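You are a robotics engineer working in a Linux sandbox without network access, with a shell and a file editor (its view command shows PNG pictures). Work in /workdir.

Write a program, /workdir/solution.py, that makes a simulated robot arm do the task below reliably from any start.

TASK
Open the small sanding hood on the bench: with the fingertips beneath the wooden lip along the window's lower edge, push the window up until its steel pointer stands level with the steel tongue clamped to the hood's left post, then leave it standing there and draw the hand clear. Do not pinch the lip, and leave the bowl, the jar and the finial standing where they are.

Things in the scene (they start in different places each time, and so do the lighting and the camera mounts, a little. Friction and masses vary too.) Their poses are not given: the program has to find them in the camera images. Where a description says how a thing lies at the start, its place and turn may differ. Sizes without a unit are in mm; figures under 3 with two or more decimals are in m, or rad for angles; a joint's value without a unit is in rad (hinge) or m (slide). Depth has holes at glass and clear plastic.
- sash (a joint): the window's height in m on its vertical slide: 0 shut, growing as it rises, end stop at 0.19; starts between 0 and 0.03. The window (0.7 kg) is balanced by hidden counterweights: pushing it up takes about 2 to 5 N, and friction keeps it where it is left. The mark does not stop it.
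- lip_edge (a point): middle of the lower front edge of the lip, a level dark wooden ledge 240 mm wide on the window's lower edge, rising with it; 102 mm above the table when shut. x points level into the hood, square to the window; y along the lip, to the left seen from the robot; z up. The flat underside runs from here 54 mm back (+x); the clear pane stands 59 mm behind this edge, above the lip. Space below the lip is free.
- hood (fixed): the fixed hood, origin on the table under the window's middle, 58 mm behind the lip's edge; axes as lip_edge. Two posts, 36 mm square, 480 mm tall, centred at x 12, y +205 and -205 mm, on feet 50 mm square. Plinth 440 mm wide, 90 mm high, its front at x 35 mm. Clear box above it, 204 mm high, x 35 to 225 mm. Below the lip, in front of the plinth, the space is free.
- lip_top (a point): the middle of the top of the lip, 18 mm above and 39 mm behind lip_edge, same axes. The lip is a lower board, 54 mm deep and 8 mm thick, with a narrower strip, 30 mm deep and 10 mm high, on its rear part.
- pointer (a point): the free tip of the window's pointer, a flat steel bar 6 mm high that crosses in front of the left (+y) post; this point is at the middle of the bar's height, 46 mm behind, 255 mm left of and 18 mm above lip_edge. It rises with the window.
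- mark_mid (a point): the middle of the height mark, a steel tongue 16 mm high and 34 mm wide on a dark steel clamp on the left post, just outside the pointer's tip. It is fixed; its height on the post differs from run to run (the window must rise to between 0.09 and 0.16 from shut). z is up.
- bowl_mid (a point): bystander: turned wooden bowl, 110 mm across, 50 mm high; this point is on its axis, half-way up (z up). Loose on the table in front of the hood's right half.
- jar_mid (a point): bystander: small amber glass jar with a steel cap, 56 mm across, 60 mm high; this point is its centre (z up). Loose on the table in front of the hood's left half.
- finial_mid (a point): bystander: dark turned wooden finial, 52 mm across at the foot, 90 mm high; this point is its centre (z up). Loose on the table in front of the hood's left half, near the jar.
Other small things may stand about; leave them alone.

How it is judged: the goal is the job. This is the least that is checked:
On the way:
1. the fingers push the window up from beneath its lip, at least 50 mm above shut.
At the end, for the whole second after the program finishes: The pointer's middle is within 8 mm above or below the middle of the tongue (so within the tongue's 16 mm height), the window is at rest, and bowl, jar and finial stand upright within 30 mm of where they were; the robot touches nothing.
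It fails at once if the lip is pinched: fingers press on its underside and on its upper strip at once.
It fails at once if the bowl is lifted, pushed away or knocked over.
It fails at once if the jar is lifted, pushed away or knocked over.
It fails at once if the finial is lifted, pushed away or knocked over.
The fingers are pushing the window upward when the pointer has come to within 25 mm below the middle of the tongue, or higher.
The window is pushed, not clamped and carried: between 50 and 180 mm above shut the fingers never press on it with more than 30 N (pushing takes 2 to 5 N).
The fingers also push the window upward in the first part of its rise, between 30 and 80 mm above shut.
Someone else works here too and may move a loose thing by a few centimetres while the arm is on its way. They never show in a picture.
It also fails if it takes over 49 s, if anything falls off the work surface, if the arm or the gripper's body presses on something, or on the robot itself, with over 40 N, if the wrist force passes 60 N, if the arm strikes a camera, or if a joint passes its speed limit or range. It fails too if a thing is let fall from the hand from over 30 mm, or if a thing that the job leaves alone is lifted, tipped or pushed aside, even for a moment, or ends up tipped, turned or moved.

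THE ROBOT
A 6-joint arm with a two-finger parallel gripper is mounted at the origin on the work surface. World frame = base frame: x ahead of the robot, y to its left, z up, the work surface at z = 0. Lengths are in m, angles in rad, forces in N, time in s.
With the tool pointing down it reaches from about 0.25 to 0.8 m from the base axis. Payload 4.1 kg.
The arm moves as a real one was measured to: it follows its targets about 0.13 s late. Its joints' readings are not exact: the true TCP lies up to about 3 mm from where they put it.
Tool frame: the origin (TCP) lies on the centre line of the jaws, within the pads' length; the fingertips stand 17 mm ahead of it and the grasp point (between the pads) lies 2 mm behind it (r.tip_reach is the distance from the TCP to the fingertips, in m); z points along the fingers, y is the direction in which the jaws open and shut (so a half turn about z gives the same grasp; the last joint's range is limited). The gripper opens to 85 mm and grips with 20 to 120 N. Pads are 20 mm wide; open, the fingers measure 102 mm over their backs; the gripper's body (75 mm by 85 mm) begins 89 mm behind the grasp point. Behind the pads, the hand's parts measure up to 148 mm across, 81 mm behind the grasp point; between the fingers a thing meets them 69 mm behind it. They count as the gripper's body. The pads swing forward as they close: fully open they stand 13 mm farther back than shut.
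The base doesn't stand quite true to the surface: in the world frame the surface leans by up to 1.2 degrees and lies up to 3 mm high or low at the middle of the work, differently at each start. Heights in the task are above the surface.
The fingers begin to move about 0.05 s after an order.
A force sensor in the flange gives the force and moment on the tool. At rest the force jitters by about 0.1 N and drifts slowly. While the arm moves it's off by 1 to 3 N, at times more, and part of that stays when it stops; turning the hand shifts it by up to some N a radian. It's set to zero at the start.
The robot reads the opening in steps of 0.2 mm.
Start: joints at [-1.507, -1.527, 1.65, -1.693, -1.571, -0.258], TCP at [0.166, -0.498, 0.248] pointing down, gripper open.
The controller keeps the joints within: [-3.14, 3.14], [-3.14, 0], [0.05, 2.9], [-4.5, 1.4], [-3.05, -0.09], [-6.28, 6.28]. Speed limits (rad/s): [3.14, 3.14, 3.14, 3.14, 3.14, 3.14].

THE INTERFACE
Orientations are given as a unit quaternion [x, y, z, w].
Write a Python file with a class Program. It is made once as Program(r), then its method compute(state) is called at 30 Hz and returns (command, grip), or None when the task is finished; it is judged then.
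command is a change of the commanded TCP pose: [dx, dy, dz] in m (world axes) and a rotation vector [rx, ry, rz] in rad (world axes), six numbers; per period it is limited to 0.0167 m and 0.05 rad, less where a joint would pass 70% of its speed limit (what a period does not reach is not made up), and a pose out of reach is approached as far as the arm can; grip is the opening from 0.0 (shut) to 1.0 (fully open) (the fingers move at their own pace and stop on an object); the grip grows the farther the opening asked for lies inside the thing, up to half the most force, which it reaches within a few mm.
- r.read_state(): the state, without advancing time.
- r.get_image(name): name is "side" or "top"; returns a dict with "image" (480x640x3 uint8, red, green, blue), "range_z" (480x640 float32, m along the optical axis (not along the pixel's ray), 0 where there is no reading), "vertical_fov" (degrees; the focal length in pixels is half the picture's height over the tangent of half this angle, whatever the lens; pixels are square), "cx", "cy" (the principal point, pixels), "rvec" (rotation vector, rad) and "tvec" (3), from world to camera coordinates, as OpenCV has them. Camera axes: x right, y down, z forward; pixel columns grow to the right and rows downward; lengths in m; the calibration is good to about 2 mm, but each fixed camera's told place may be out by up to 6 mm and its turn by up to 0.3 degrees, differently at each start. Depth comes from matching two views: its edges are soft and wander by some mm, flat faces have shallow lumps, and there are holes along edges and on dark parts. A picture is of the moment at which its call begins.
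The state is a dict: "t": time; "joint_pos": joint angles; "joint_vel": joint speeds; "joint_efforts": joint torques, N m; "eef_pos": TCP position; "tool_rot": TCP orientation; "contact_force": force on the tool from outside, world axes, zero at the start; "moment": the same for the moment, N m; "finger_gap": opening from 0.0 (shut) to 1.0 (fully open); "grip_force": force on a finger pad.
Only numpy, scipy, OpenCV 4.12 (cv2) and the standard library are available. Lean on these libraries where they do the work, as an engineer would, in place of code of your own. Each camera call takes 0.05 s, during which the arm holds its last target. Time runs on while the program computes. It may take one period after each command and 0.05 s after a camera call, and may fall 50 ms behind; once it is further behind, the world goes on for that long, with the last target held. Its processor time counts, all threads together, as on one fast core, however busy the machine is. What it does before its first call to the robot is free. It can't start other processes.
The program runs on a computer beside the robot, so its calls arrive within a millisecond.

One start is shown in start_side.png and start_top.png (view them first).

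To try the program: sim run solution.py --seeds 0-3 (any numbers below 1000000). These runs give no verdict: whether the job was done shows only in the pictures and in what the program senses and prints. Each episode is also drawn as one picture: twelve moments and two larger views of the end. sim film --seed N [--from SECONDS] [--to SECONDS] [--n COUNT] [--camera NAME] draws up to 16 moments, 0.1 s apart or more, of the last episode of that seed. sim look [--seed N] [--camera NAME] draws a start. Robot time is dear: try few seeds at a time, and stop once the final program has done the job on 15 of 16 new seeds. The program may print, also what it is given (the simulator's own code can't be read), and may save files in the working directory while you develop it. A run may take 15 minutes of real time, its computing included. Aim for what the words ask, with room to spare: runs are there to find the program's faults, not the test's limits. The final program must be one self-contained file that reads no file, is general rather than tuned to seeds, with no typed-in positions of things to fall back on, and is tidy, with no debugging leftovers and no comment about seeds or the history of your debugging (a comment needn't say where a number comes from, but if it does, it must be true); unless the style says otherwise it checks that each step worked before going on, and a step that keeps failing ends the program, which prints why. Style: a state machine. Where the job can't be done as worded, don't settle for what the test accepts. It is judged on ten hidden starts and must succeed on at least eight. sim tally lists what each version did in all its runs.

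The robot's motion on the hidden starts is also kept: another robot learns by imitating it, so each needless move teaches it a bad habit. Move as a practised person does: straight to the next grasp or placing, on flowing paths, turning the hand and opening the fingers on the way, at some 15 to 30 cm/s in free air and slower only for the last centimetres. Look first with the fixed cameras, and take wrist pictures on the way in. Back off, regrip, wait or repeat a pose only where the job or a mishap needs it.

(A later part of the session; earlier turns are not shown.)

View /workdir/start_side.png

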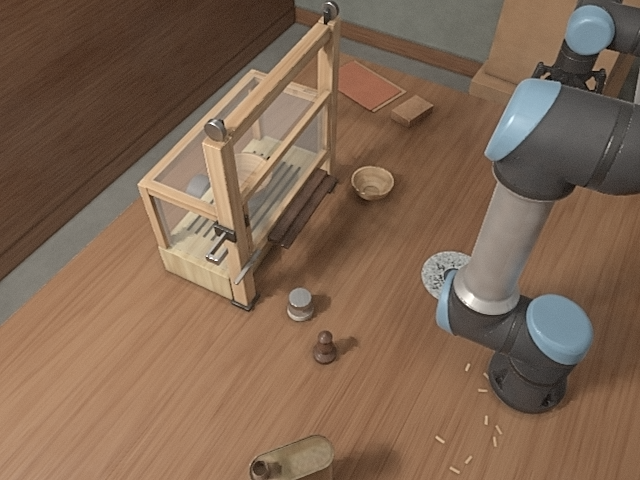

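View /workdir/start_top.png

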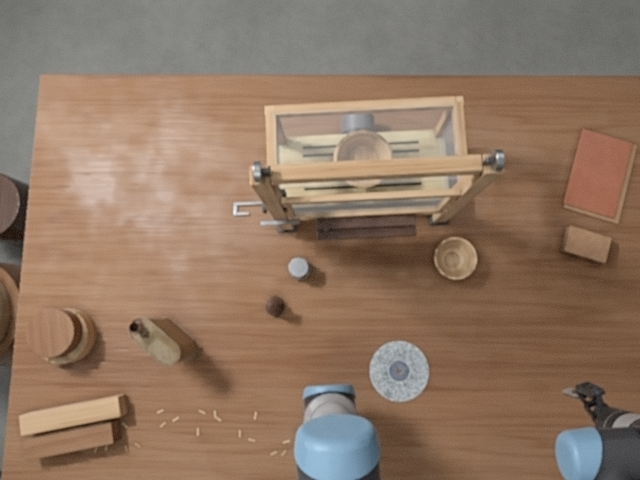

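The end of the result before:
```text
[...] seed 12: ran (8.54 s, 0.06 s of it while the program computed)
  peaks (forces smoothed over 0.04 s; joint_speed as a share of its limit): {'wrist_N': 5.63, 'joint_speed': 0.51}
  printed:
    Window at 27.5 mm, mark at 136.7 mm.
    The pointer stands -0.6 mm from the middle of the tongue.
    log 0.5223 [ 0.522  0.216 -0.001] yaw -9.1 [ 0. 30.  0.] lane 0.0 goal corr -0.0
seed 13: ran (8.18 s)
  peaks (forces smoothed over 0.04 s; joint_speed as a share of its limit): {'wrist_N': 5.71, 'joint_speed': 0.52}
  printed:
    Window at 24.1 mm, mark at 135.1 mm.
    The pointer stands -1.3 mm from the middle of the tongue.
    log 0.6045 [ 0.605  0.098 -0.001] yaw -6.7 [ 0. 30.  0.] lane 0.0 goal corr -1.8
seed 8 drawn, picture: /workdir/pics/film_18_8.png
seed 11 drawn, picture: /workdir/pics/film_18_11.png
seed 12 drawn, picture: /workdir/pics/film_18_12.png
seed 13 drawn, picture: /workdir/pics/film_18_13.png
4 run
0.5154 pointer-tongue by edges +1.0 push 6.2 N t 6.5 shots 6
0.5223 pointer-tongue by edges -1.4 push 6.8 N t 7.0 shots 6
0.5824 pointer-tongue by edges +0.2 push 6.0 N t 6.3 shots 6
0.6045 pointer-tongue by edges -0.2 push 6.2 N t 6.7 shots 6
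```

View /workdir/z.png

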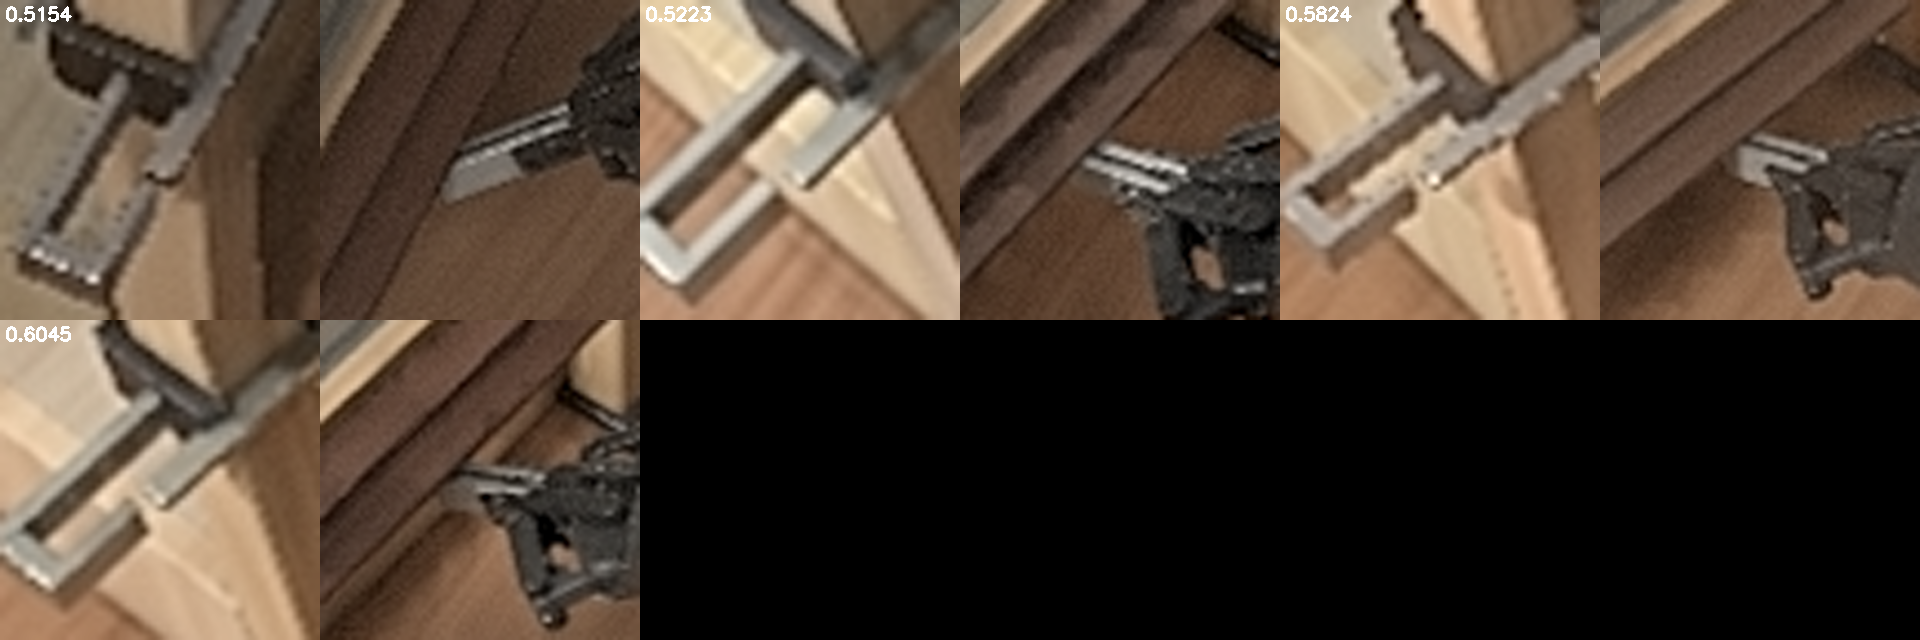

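```bash
cd /workdir; cat solution.py; (cat solution.py; cat <<'E'
_P=Program
class Program(_P):
    def trim(s,st):
        if s.pushes==1 and not hasattr(s,'cut'): s.cut=1;s.goal_z-=.008
        return super().trim(st)
E
) > short.py; sim run short.py --seeds 13
```

View /workdir/pics/film_18_8.png

```text
"""Push the sanding hood's window up to its mark, with shut fingertips under the lip.

States: LOOK -> REACH -> LIFT -> TRIM -> WITHDRAW -> CHECK.

The hand points into the hood, tipped downward far enough for the wrist to clear
the table and the upper arm. Its jaws are shut and lie along the lip, so they
cannot pinch it. Mark and pointer are measured by the same camera, so that
camera's errors of place largely cancel.
"""
from collections import deque
from contextlib import suppress
from itertools import product

import cv2
import numpy as np
from scipy.interpolate import BSpline, CubicHermiteSpline
from scipy.optimize import least_squares
from scipy.spatial.distance import cdist
from scipy.spatial.transform import Rotation

DT = 1 / 30

# The hood, in its own frame (m). Boxes are (centre, half sizes).
POST_X, POST_HEIGHT = 0.012, 0.480
POSTS = [((POST_X, y, POST_HEIGHT / 2), (0.018, 0.018, POST_HEIGHT / 2)) for y in (-0.205, 0.205)]
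LIP_X, LIP_SHUT_Z = -0.058, 0.102
LIP = [((-0.031, 0.0, 0.106), (0.027, 0.120, 0.004)),
       ((-0.019, 0.0, 0.115), (0.015, 0.120, 0.005))]
LIP_TREADS = [(-0.052, -0.039, 0.110), (-0.028, -0.012, 0.120)]  # x from, x to, z when shut
LIP_TRAVEL = (LIP_X, 0.0), (-0.11, 0.11), (0.09, 0.32)  # the space the lip moves in
POINTER_SHUT_Z = 0.120
TONGUE_HALF_HEIGHT = 0.008
MARK_RANGE = (0.09, 0.16)
SURFACE_OFFSET_MAX = 0.003

# Edges that the side camera sees, as pairs of ends (mm). The shapes of the mark's
# bracket and clamp, and the pointer's thickness, were measured in pictures.
MARK_EDGES = 1e-3 * np.array([  # z from the middle of the tongue
    [(13, 255, 7.5), (13, 294, 7.5)], [(7, 250, 7.5), (7, 286, 7.5)], [(7, 245, -7.5), (7, 275, -7.5)],
    [(7, 286, 7.5), (-9, 286, 7.5)], [(-15, 294, 7.5), (13, 294, 7.5)], [(-15, 294, -7.5), (13, 294, -7.5)],
    [(-9, 260, 7.5), (-9, 286, 7.5)], [(-15, 260, 7.5), (-15, 294, 7.5)], [(-15, 260, -7.5), (-15, 294, -7.5)],
    [(-9, 260, 7.5), (-15, 260, 7.5)], [(-15, 260, 7.5), (-15, 260, -7.5)],
    [(-8, 232, -13), (0, 232, -13)], [(22, 232, -13), (34, 232, -13)], [(-8, 223, 13), (30, 223, 13)],
    [(-8, 232, 13), (34, 232, 13)], [(34, 232, 13), (34, 232, -13)], [(-8, 223, 13), (-8, 223, -13)]])
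POINTER_EDGES = 1e-3 * np.array([  # z from the middle of the pointer
    [(-8, 225, 3), (-8, 255, 3)], [(-16, 190, 3), (-16, 255, 3)],
    [(-16, 190, -3), (-16, 255, -3)], [(-16, 255, 3), (-8, 255, 3)]])
POST_EDGES = 1e-3 * np.array([
    [(-6, 223, 160), (-6, 223, 190)], [(-6, 223, 320), (-6, 223, 370)],
    [(30, 223, 330), (30, 223, 370)], [(-6, 187, 345), (-6, 187, 385)]])

# The hand.
PAD_HALF_WIDTH = 0.010
HAND_HALF_WIDTH = 0.074
TIP_OVERLAP = 0.020      # the lip's edge rests this far behind the fingertips
ENTRY_GAP = 0.015        # the fingers go in this far below the lip
BYSTANDER_MARGIN = 0.06  # room for a loose thing to be moved while the arm travels
PITCHES = (30, 33, 36, 39, 42, 45, 50)  # degrees below level
SWINGS = (0, -8, 8, -16, 16, -24, 24)   # degrees
ARM_MARGIN = 0.02
ARM_AT_REST_RADIUS = 0.25  # nearer the base, the top camera sees the robot's own shoulder

# Motion and checks.
FREE_SPEED, ENTRY_SPEED, LIFT_SPEED, FINE_SPEED = 0.28, 0.07, 0.12, 0.05
ACCELERATION, LIFT_ACCELERATION = 0.6, 0.35
TURN_SPEED, JOINT_SPEED = 1.0, 1.8
TRIM_LENGTH = 0.030
RETREAT, RETREAT_TILT = 0.07, np.radians(10)
FORCE_LIMIT = 25.0
TRACKING_LIMIT = 0.02
LEVEL_TOLERANCE = 0.005
MAX_TRIES = 3


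class StepFailed(Exception):
    """A step did not work; the message says why."""


# ---------------------------------------------------------------- perception

class Frame:
    """A rigid frame, given by its axes (columns) and origin in the parent frame."""

    def __init__(self, axes, origin):
        self.axes, self.origin = axes, np.asarray(origin, float)

    def to_local(self, points):
        return (points - self.origin) @ self.axes

    def to_parent(self, points):
        return np.asarray(points) @ self.axes.T + self.origin

    def placed(self, x, y, yaw):
        """The frame that stands at (x, y) on this one's xy plane, turned by yaw."""
        return Frame(self.axes @ Rotation.from_euler("z", yaw).as_matrix(), self.to_parent([x, y, 0.0]))


def camera_model(shot):
    """The focal length, the principal point, and the camera's frame in the world."""
    focal = shot["range_z"].shape[0] / 2 / np.tan(np.radians(shot["vertical_fov"]) / 2)
    rotation = cv2.Rodrigues(np.asarray(shot["rvec"], float))[0]
    return focal, np.array([shot["cx"], shot["cy"]]), Frame(rotation.T, -rotation.T @ shot["tvec"])


def project(shot, points):
    focal, centre, camera = camera_model(shot)
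    seen = camera.to_local(points)
    return focal * seen[..., :2] / seen[..., 2:] + centre


def point_cloud(shots, around=None):
    """World points from one camera's mean depth; if given, only from the pixels spanned by some world points."""
    focal, centre, camera = camera_model(shots[0])
    depths = np.array([shot["range_z"] for shot in shots])
    valid = (depths > 0).all(axis=0)
    if around is not None:
        outline = cv2.convexHull(project(shots[0], around).astype(np.int32))
        valid &= cv2.fillConvexPoly(np.zeros(valid.shape, np.uint8), outline, 1) > 0
    v, u = np.nonzero(valid)
    z = depths[:, v, u].mean(axis=0)
    return camera.to_parent(np.column_stack([(u - centre[0]) * z / focal, (v - centre[1]) * z / focal, z]))


def crop(points, x=None, y=None, z=None):
    for axis, limits in enumerate((x, y, z)):
        if limits is not None:
            points = points[(points[:, axis] > limits[0]) & (points[:, axis] < limits[1])]
    return points


def thin(points, count):
    return points[::max(1, len(points) // count)]


def fit_table(cloud):
    """Coefficients (a, b, c) of the work surface z = a x + b y + c."""
    points = crop(cloud[::23], x=(0.1, 0.8), y=(-0.5, 0.5), z=(-0.04, 0.04))
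    if len(points) < 300:
        raise StepFailed("the table is not in view")
    design = np.column_stack([points[:, :2], np.ones(len(points))])
    keep = np.ones(len(points), bool)
    for band in (0.015, 0.008, 0.006, 0.006):
        plane = np.linalg.lstsq(design[keep], points[keep, 2], rcond=None)[0]
        keep = np.abs(design @ plane - points[:, 2]) < band
    return plane


def table_frame(plane):
    normal = np.array([-plane[0], -plane[1], 1.0])
    tilt = Rotation.align_vectors([normal / np.linalg.norm(normal)], [[0, 0, 1]])[0]
    return Frame(tilt.as_matrix(), [0, 0, plane[2]])


def find_crossbar(points):
    """Rough hood pose (x, y, yaw) on the table, from the bar that joins the posts' tops."""
    cell = 0.008
    top = crop(points, z=(POST_HEIGHT - 0.014, POST_HEIGHT + 0.010), x=(0.0, 1.0), y=(-0.8, 0.8))[:, :2]
    cells = ((top - [0.0, -0.8]) / cell).astype(int)
    grid = np.zeros((int(1.0 / cell) + 1, int(1.6 / cell) + 1), np.uint8)
    grid[cells[:, 0], cells[:, 1]] = 1
    count, labels = cv2.connectedComponents(cv2.dilate(grid, np.ones((3, 3), np.uint8)))
    labels = labels[cells[:, 0], cells[:, 1]]
    for label in range(1, count):
        bar = top[labels == label]
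        if len(bar) < 500:
            continue
        centre = bar.mean(axis=0)
        inward = np.linalg.eigh(np.cov(bar.T))[1][:, 0]
        inward *= np.sign(inward @ centre)
        left = np.array([-inward[1], inward[0]])
        ends = np.percentile((bar - centre) @ left, [0.5, 99.5])
        if 0.38 < np.ptp(ends) < 0.50 and np.std((bar - centre) @ inward) < 0.02:
            return np.append(centre + ends.mean() * left - POST_X * inward, np.arctan2(inward[1], inward[0]))
    raise StepFailed("the hood was not found")


def box_distance(points, boxes):
    """Signed distance from each point to the nearest of the boxes."""
    centres, halves = np.array(boxes).transpose(1, 0, 2)
    excess = np.abs(points[:, None] - centres) - halves
    return (np.linalg.norm(np.maximum(excess, 0), axis=2) + np.minimum(excess.max(axis=2), 0)).min(axis=1)


def densest(values, width):
    """The values in the fullest interval of the given width."""
    values = np.sort(values)
    if len(values) == 0:
        return values
    stops = np.searchsorted(values, values + width)
    first = np.argmax(stops - np.arange(len(values)))
    return values[first:stops[first]]


def measure_sash(points):
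    """The window's height above shut, from the two treads of the lip (points in the hood's frame)."""
    lip = crop(points, *LIP_TRAVEL)
    votes = np.concatenate([crop(lip, x=(near, far))[:, 2] - z for near, far, z in LIP_TREADS])
    votes = densest(votes, 0.010)
    if len(votes) < 80:
        raise StepFailed("the lip is not in view")
    return float(np.median(votes))


def fit_hood(points, guess):
    """Refine the hood pose (x, y, yaw) by fitting its posts and lip to points in the table's frame."""
    flat = Frame(np.eye(3), np.zeros(3))
    local = flat.placed(*guess).to_local(points)
    near = crop(local, x=(LIP_X - 0.02, 0.045), y=(-0.245, 0.245), z=(0.03, POST_HEIGHT - 0.05))
    sash = measure_sash(near)
    posts = thin(near[(np.abs(near[:, 1]) > 0.18) & (near[:, 0] > -0.025)], 500)
    lip = thin(crop(near, x=(LIP_X - 0.02, -0.008), y=(-0.135, 0.135),
                    z=(LIP_SHUT_Z + sash, LIP_SHUT_Z + sash + 0.026)), 500)

    def misfit(p):
        frame = flat.placed(*p[:3])
        return np.concatenate([box_distance(frame.to_local(posts), POSTS),
                               box_distance(frame.to_local(lip) - [0, 0, p[3]], LIP)])

    fit = least_squares(misfit, [0, 0, 0, sash], loss="cauchy", f_scale=0.002,
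                        x_scale=[0.01, 0.01, 0.05, 0.01], ftol=1e-3, max_nfev=20)
    if np.median(np.abs(fit.fun)) > 0.004:
        raise StepFailed("what was taken for the hood does not have its shape")
    return np.append(flat.placed(*guess).to_parent([*fit.x[:2], 0])[:2], guess[2] + fit.x[2])


def rough_mark(points):
    """The window height that the mark asks for, by depth alone (points in the hood's frame).

    Depth blurs so thin a part into the background, so this reads some mm low.
    """
    top_shut = POINTER_SHUT_Z + TONGUE_HALF_HEIGHT
    heights = crop(points, y=(0.255, 0.305), x=(-0.025, 0.020),
                   z=(top_shut + MARK_RANGE[0] - 0.03, top_shut + MARK_RANGE[1] + 0.02))[:, 2]
    if len(heights) < 30:
        raise StepFailed("the mark is not in view")
    upper = heights[heights > np.percentile(heights, 92) - 0.006]
    return float(np.median(densest(upper, 0.005))) - top_shut


def edge_support(gradients, ends):
    """How strongly the colour changes across sets of edges (pixel ends, shaped sets x edges x 2 x 2)."""
    start, span = ends[:, :, 0], ends[:, :, 1] - ends[:, :, 0]
    length = np.linalg.norm(span, axis=-1, keepdims=True)
    samples = start[:, :, None] + span[:, :, None] * np.linspace(0.12, 0.88, 6)[:, None]
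    grid = samples.reshape(len(ends), -1, 2).astype(np.float32)
    gx, gy = [cv2.remap(g, grid, None, cv2.INTER_CUBIC).reshape(*samples.shape[:3], 3).mean(axis=2)
              for g in gradients]
    across = np.linalg.norm((gy * span[..., :1] - gx * span[..., 1:]) / length, axis=-1)
    return np.sum(np.sqrt(across + 1) * length[..., 0], axis=1)


def measure_mark(shots, hood, sash, rough):
    """The window height that brings the pointer level with the tongue, from edges in the side picture.

    The pointer and the post, whose heights are known, take up what error the hood's pose has.
    """
    image = cv2.GaussianBlur(np.mean([shot["image"] for shot in shots], axis=0, dtype=np.float32), (5, 5), 0.6)
    gradients = [cv2.Sobel(image, -1, dx, 1 - dx, ksize=1, scale=0.5) for dx in (1, 0)]
    shifts = 1e-3 * np.array(list(product(range(-3, 5), range(-3, 4), [0])))
    marks = rough + np.arange(-0.008, 0.0161, 0.001)

    def support(edges):
        return edge_support(gradients, project(shots[0], hood.to_parent(edges + shifts[:, None, None])))

    anchors = support(np.vstack([POST_EDGES, POINTER_EDGES + [0, 0, POINTER_SHUT_Z + sash]]))
    scores = np.array([np.max(anchors + support(MARK_EDGES + [0, 0, POINTER_SHUT_Z + mark])) for mark in marks])
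    best = np.argmax(scores)
    if best in (0, len(marks) - 1) or not MARK_RANGE[0] - 0.006 < marks[best] < MARK_RANGE[1] + 0.006:
        raise StepFailed("picture and depth do not agree on the mark")
    return float(np.average(marks, weights=np.exp((scores - scores[best]) / (0.01 * scores[best]))))


def free_lane(things):
    """Where along the lip the hand goes in: the middle, unless loose things crowd it."""
    things = np.sort(crop(things, x=(-0.28, 0.0))[:, 1])
    stray = 5
    left, right = things[things >= 0], things[things < 0]
    left = left[stray] if len(left) > stray else np.inf
    right = right[-stray - 1] if len(right) > stray else -np.inf
    room = min(HAND_HALF_WIDTH + BYSTANDER_MARGIN, (left - right) / 2)
    lane = np.clip(np.clip(0.0, right + room, left - room), -0.08, 0.08)
    if min(left - lane, lane - right) < HAND_HALF_WIDTH:
        raise StepFailed("loose things block the way to the lip")
    return float(lane)


class Scene:
    """The hood's pose, the window's height, the mark and the free lane, from both cameras."""

    def __init__(self, top_shots, side_shots):
        clouds = [point_cloud(top_shots), point_cloud(side_shots)]
        planes = [fit_table(cloud) for cloud in clouds]
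        tables = [table_frame(plane) for plane in planes]
        raised = [crop(table.to_local(crop(cloud, z=(0.01, 0.55))), x=(0.0, 1.0))
                  for table, cloud in zip(tables, clouds)]
        guess = find_crossbar(raised[0])
        poses = [fit_hood(points, guess) for points in raised]
        top, side = [Frame(np.eye(3), np.zeros(3)).placed(*pose).to_local(points)
                     for pose, points in zip(poses, raised)]
        self.hood_as_seen = {name: table.placed(*pose) for name, table, pose in zip(("top", "side"), tables, poses)}
        self.sash = measure_sash(side)
        if abs(self.sash - measure_sash(top)) > 0.008:
            raise StepFailed("the cameras disagree about the window's height")
        self.mark = measure_mark(side_shots, self.hood_as_seen["side"], self.sash, rough_mark(side))
        self.things = crop(top[np.hypot(*raised[0][:, :2].T) > ARM_AT_REST_RADIUS],
                           x=(-0.45, LIP_X - 0.02), y=(-0.32, 0.32), z=(0.03, 0.15))
        self.lane = free_lane(self.things)

        # The surface's height at the middle of the work is known better than the cameras tell it.
        plane = np.mean(planes, axis=0)
        seen = plane @ [0.5, 0.0, 1.0]
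        plane[2] += np.clip(seen / 3, -SURFACE_OFFSET_MAX, SURFACE_OFFSET_MAX) - seen
        self.hood = table_frame(plane).placed(*np.mean(poses, axis=0))

    def sash_in(self, camera, shot):
        hood = self.hood_as_seen[camera]
        return measure_sash(hood.to_local(point_cloud([shot], hood.to_parent(list(product(*LIP_TRAVEL))))))


# ---------------------------------------------------------------- planning

def hand_rotation(angles):
< truncated lines 323-330 >
...uler("z", np.pi)


def segment_distance(points, start, end):
    span = end - start
    share = np.clip(np.sum((points - start) * span, axis=-1) / np.sum(span * span, axis=-1), 0, 1)
    return np.linalg.norm(points - start - share[..., None] * span, axis=-1)


class Arm:
    """The arm's postures along a path of targets, modelled as a UR5e made of capsules."""

    SHOULDER = np.array([0, 0, 0.1625])
    UPPER, FORE, SIDEWAYS, WRIST_LINK, TOOL = 0.425, 0.3922, 0.1333, 0.0997, 0.291
    WRIST_RADIUS = 0.043

    def __init__(self, hood, path):
        up = np.array([0.0, 0.0, 1.0])
        pointing = hand_rotation(path[:, 3:]).apply(up) @ hood.axes.T
        centre = hood.to_parent(path[:, :3]) - self.TOOL * pointing
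        radius = np.linalg.norm(centre[:, :2], axis=1)
        pan = np.arctan2(centre[:, 1], centre[:, 0]) - np.arcsin(np.minimum(self.SIDEWAYS / radius, 1))
        ahead = np.column_stack([np.cos(pan), np.sin(pan), np.zeros_like(pan)])
        axis = np.cross(up, ahead)
        link = np.cross(pointing, axis)
        link /= np.linalg.norm(link, axis=1, keepdims=True)
        knuckle = centre - self.WRIST_LINK * link
        out, rise = np.sum(knuckle * ahead, axis=1), knuckle[:, 2] - self.SHOULDER[2]
        cos_bend = (out**2 + rise**2 - self.UPPER**2 - self.FORE**2) / (2 * self.UPPER * self.FORE)
        bend = np.arccos(np.clip(cos_bend, -1, 1))
        lift = np.arctan2(rise, out) + np.arctan2(self.FORE * np.sin(bend), self.UPPER + self.FORE * np.cos(bend))
        nod = np.arctan2(link[:, 2], np.sum(link * ahead, axis=1)) - lift + bend
        self.joints = np.unwrap(np.column_stack([pan, lift, bend, nod]), axis=0)
        first_wrist_joint = -np.pi / 2 - self.joints[:, 3]
        self.in_range = radius.min() > self.SIDEWAYS + 0.025 and bend.max() < 2.85 and first_wrist_joint.min() > -4.38
        self.root = self.SHOULDER + 0.138 * axis
        self.elbow = self.root + self.UPPER * (np.cos(lift)[:, None] * ahead + np.sin(lift)[:, None] * up)
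        self.wrist = np.array([knuckle - 0.14 * axis, knuckle - 0.07 * axis, knuckle - 0.02 * link,
                               knuckle + 0.05 * link, centre, centre - 0.02 * pointing])

    def self_gap(self):
        """The least gap between the wrist and the upper arm, the shoulder or the base."""
        return min(segment_distance(self.wrist, self.root, self.elbow).min() - 0.056,
                   segment_distance(self.wrist, self.SHOULDER, self.root).min() - 0.065,
                   segment_distance(self.wrist, np.zeros(3), self.SHOULDER).min() - 0.070) - self.WRIST_RADIUS


def spline(controls, samples=200):
    degree = min(3, len(controls) - 1)
    knots = np.r_[[0] * degree, np.linspace(0, 1, len(controls) - degree + 1), [1] * degree]
    return BSpline(knots, np.array(controls), degree)(np.linspace(0, 1, samples))


def path_length(path):
    return np.r_[0, np.cumsum(np.linalg.norm(np.diff(path[:, :3], axis=0), axis=1))]


def timed(hood, path, speed_cap):
    """Resample a path to one target per period, from rest to rest, within the limits of hand and joints."""
    length = path_length(path)
    steps = np.diff(length)
    slope = np.gradient(path, length, axis=0)
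    curvature = np.linalg.norm(np.gradient(slope[:, :3], length, axis=0), axis=1)
    joint_slope = np.abs(np.gradient(Arm(hood, path).joints, length, axis=0)).max(axis=1)
    speed = 1 / np.max([np.ones_like(length) / speed_cap, np.sqrt(curvature / ACCELERATION),
                        np.linalg.norm(slope[:, 3:], axis=1) / TURN_SPEED, joint_slope / JOINT_SPEED], axis=0)
    speed[[0, -1]] = 0.0
    for i, step in enumerate(steps):
        speed[i + 1] = min(speed[i + 1], np.sqrt(speed[i]**2 + 2 * ACCELERATION * step))
    for i, step in reversed(list(enumerate(steps))):
        speed[i] = min(speed[i], np.sqrt(speed[i + 1]**2 + 2 * ACCELERATION * step))
    times = np.r_[0, np.cumsum(2 * steps / (speed[1:] + speed[:-1]))]
    ticks = np.linspace(0, times[-1], int(np.ceil(times[-1] / DT)) + 1)[1:]
    travelled = CubicHermiteSpline(times, length, speed)(ticks)
    return np.column_stack([np.interp(travelled, length, column) for column in path.T])


class Plan:
    """The hand's paths, in the hood's frame. A target is (x, y, z, yaw, pitch, swing)."""

    def __init__(self, scene, tip_reach, start):
        """Take the flattest, squarest hand that keeps the wrist clear of the arm and the loose things."""
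        self.scene, self.tip_reach = scene, tip_reach
        for pitch, swing in sorted(product(PITCHES, SWINGS), key=lambda a: a[0] + 0.4 * abs(a[1])):
            self.angles = np.radians([0.0, pitch, swing])
            self.pad_up, _, self.pointing = hand_rotation(self.angles).as_matrix().T
            lifted = np.r_[self.touch_point(scene.mark), self.angles]
            arm = Arm(scene.hood, np.vstack([self.reach_path(start, scene.sash)[::3], self.retreat_path(lifted)]))
            if arm.in_range and arm.self_gap() > ARM_MARGIN and self.spares_things(arm):
                return
        raise StepFailed("there is no room for the arm to get under the lip")

    def spares_things(self, arm):
        """Whether the wrist passes above each loose thing, or well beside it."""
        wrist = self.scene.hood.to_local(arm.wrist.reshape(-1, 3))
        wrist = crop(wrist, z=(-np.inf, 0.2))
        things = thin(self.scene.things, 300)
        beside = cdist(wrist[:, :2], things[:, :2]) > Arm.WRIST_RADIUS + BYSTANDER_MARGIN
        above = wrist[:, 2:] - things[:, 2] > Arm.WRIST_RADIUS + 0.015
        return np.all(beside | above)

    def touch_point(self, sash):
        """Where the TCP is when the pads' upper sides carry the lip at this window height."""
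        edge = np.array([LIP_X, self.scene.lane, LIP_SHUT_Z + sash])
        return edge - PAD_HALF_WIDTH * self.pad_up + (TIP_OVERLAP - self.tip_reach) * self.pointing

    def reach_path(self, start, sash):
        """One sweep: over the loose things, down in front of the lip, and in beneath it."""
        under = self.touch_point(sash) - [0, 0, ENTRY_GAP]
        controls = [start[:3], under + [-0.045, 0, 0.055], under - 0.036 * self.pointing * [1, 0, 1], under]
        aside = start[1] - self.scene.lane
        if abs(aside) > 0.2:
            controls.insert(1, under + [-0.060, 0.3 * aside, 0.13])
        points = spline(controls)
        length = path_length(points)
        # The hand has its heading before it goes in; it flattens late, which keeps the wrist off the arm.
        early = np.clip(length / (length[-1] - 0.04), 0, 1)
        heading, flattening = early**2 * (3 - 2 * early), (length / length[-1])**2
        shares = np.column_stack([heading, flattening, heading])
        return np.hstack([points, (1 - shares) * start[3:] + shares * self.angles])

    def retreat_path(self, start):
        """Dip away from the lip and draw back, the wrist rising as it does so."""
        moves = np.zeros((4, 6))
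        moves[1:, 0] = -0.008, -0.03, -RETREAT
        moves[1:, 2] = -0.006, -0.006, 0.010
        moves[2:, 4] = RETREAT_TILT / 3, RETREAT_TILT
        return spline(start + moves, 30)

    def reach(self, start, sash):
        path = self.reach_path(start, sash)
        length = path_length(path)
        return timed(self.scene.hood, path, np.interp(length[-1] - length, [0.02, 0.14], [ENTRY_SPEED, FREE_SPEED]))

    def retreat(self, start):
        return timed(self.scene.hood, self.retreat_path(start), FREE_SPEED)


# ---------------------------------------------------------------- state machine

class Program:
    """Each state's method moves self.target for one period and returns the next state."""

    def __init__(self, r):
        self.r = r
        self.state = self.look
        self.scene = self.plan = self.target = None
        self.sent = None                 # commanded position and orientation, in the world
        self.trail = deque(maxlen=12)    # recent commanded positions
        self.path = deque()
        self.climb_speed = 0.0
        self.goal_z = self.touch_z = 0.0
        self.carry_offset = 0.0          # how much higher than planned the hand is when it carries the lip
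        self.waited = 0
        self.looks = self.pushes = 0

    def compute(self, state):
        if self.sent is None:
            self.sent = np.array(state["eef_pos"]), Rotation.from_quat(state["tool_rot"])
        try:
            self.state = self.state(state)
        except StepFailed as reason:
            self.state = self.recover(reason)
        if self.state is None:
            return None
        if self.target is None:
            return np.zeros(6), 1.0
        return self.command(), 0.0

    def command(self):
        hood = self.scene.hood
        position = hood.to_parent(self.target[:3])
        rotation = Rotation.from_matrix(hood.axes) * hand_rotation(self.target[3:])
        change = np.r_[position - self.sent[0], (rotation * self.sent[1].inv()).as_rotvec()]
        self.sent = position, rotation
        self.trail.append(position)
        return change

    def recover(self, reason):
        """A failed look is repeated; a failed move is backed out of, and CHECK then decides."""
        print(f"{self.state.__name__}: {reason}")
        if self.state in (self.reach, self.lift, self.trim):
            return self.start_withdraw()
        self.looks += 1
        if self.state != self.withdraw and self.looks < MAX_TRIES:
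            return self.state
        print("Giving up.")
        return None

    def guard(self, state):
        force = np.linalg.norm(state["contact_force"])
        if force > FORCE_LIMIT:
            raise StepFailed(f"the hand meets {force:.0f} N")
        if self.trail and np.linalg.norm(np.array(self.trail) - state["eef_pos"], axis=1).min() > TRACKING_LIMIT:
            raise StepFailed("the arm has left its path")

    def arrived(self, state, tolerance):
        """Whether the arm has caught up with its last target."""
        self.waited += 1
        gap = np.linalg.norm(state["eef_pos"] - self.sent[0])
        if gap < tolerance or (gap < 0.004 and np.abs(state["joint_vel"]).max() < 0.01):
            return True
        if self.waited * DT > 1.0:
            raise StepFailed("the arm does not reach its target")
        return False

    def climb(self, wanted_speed):
        """Raise the target along the window's slide, braking so as to stop at goal_z."""
        to_go = max(self.goal_z - self.target[2], 0.0)
        change = LIFT_ACCELERATION * DT
        self.climb_speed = min(np.clip(wanted_speed, self.climb_speed - change, self.climb_speed + change),
                               np.sqrt(LIFT_ACCELERATION * to_go), to_go / DT)
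        self.target[2] += self.climb_speed * DT

    def see_window(self):
        """The window's height and the hand's, at the same moment. The top camera stands in if the lip is hidden."""
        for camera in ("side", "top"):
            hand_z = self.scene.hood.to_local(self.r.read_state()["eef_pos"])[2]
            with suppress(StepFailed):
                return self.scene.sash_in(camera, self.r.get_image(camera)), hand_z
        raise StepFailed("neither camera sees the lip")

    def look(self, state):
        top = [self.r.get_image("top")]
        side = [self.r.get_image("side") for _ in range(3)]
        self.scene = Scene(top, side)
        hood = self.scene.hood
        axes = hood.axes.T @ self.sent[1].as_matrix()
        yaw = np.arctan2(axes[0, 1], -axes[1, 1])
        pitch = np.arctan2(-axes[2, 2], axes[:2, 2] @ [np.cos(yaw), np.sin(yaw)])
        start = np.r_[hood.to_local(self.sent[0]), yaw, pitch, 0.0]
        self.plan = Plan(self.scene, self.r.tip_reach, start)
        self.target = start
        print(f"Window at {self.scene.sash * 1e3:.1f} mm, mark at {self.scene.mark * 1e3:.1f} mm.")
        return self.start_reach(self.scene.sash)

    def start_reach(self, sash):
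        self.path = deque(self.plan.reach(self.target, sash))
        self.touch_z = self.plan.touch_point(sash)[2] + self.carry_offset
        self.goal_z = self.touch_z + self.scene.mark - sash
        self.climb_speed = 0.0
        self.waited = 0
        self.pushes += 1
        return self.reach

    def reach(self, state):
        self.guard(state)
        self.target = self.path.popleft()
        if self.path:
            return self.reach
        if state["finger_gap"] > 0.05:
            raise StepFailed("the fingers did not shut")
        return self.lift

    def lift(self, state):
        """Meet the lip gently, push, and short of the mark see where the window really is."""
        self.guard(state)
        to_go = self.goal_z - self.target[2]
        carrying = self.scene.hood.to_local(state["eef_pos"])[2] > self.touch_z + 0.002
        if (carrying and to_go <= TRIM_LENGTH) or (to_go < 1e-4 and self.arrived(state, 0.0015)):
            sash, hand_z = self.see_window()
            offset = hand_z - self.plan.touch_point(sash)[2]
            if abs(offset) > ENTRY_GAP + 0.003:
                raise StepFailed("the window is not rising with the hand")
            self.carry_offset = offset
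            self.goal_z = hand_z + self.scene.mark - sash
            self.climb(FINE_SPEED)
            self.waited = 0
            return self.trim
        braking = np.sqrt(FINE_SPEED**2 + 2 * LIFT_ACCELERATION * max(to_go - TRIM_LENGTH, 0.0))
        self.climb(min(LIFT_SPEED, braking) if carrying else FINE_SPEED)
        return self.lift

    def trim(self, state):
        self.guard(state)
        self.climb(FINE_SPEED)
        if self.goal_z - self.target[2] < 1e-4 and self.arrived(state, 0.0015):
            return self.start_withdraw()
        return self.trim

    def start_withdraw(self):
        self.path = deque(self.plan.retreat(self.target))
        self.waited = 0
        return self.withdraw

    def withdraw(self, state):
        if self.path:
            self.target = self.path.popleft()
            return self.withdraw
        self.guard(state)
        return self.check if self.arrived(state, 0.003) else self.withdraw

    def check(self, state):
        sash, _ = self.see_window()
        error = sash - self.scene.mark
        print(f"The pointer stands {error * 1e3:+.1f} mm from the middle of the tongue.")
        if error < -LEVEL_TOLERANCE:
            if self.pushes < MAX_TRIES:
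                return self.start_reach(sash)
            print("Giving up: the window keeps ending below the mark.")
        elif error > TONGUE_HALF_HEIGHT:
            print("Giving up: the window stands above the mark.")
        return None
seed 13: ran (10.68 s, 0.05 s of it while the program computed)
  peaks (forces smoothed over 0.04 s; joint_speed as a share of its limit): {'wrist_N': 5.71, 'joint_speed': 0.52}
  printed:
    Window at 24.1 mm, mark at 135.1 mm.
    The pointer stands -9.2 mm from the middle of the tongue.
    The pointer stands -0.8 mm from the middle of the tongue.
seed 13 drawn, picture: /workdir/pics/film_19_13.png
1 run
```

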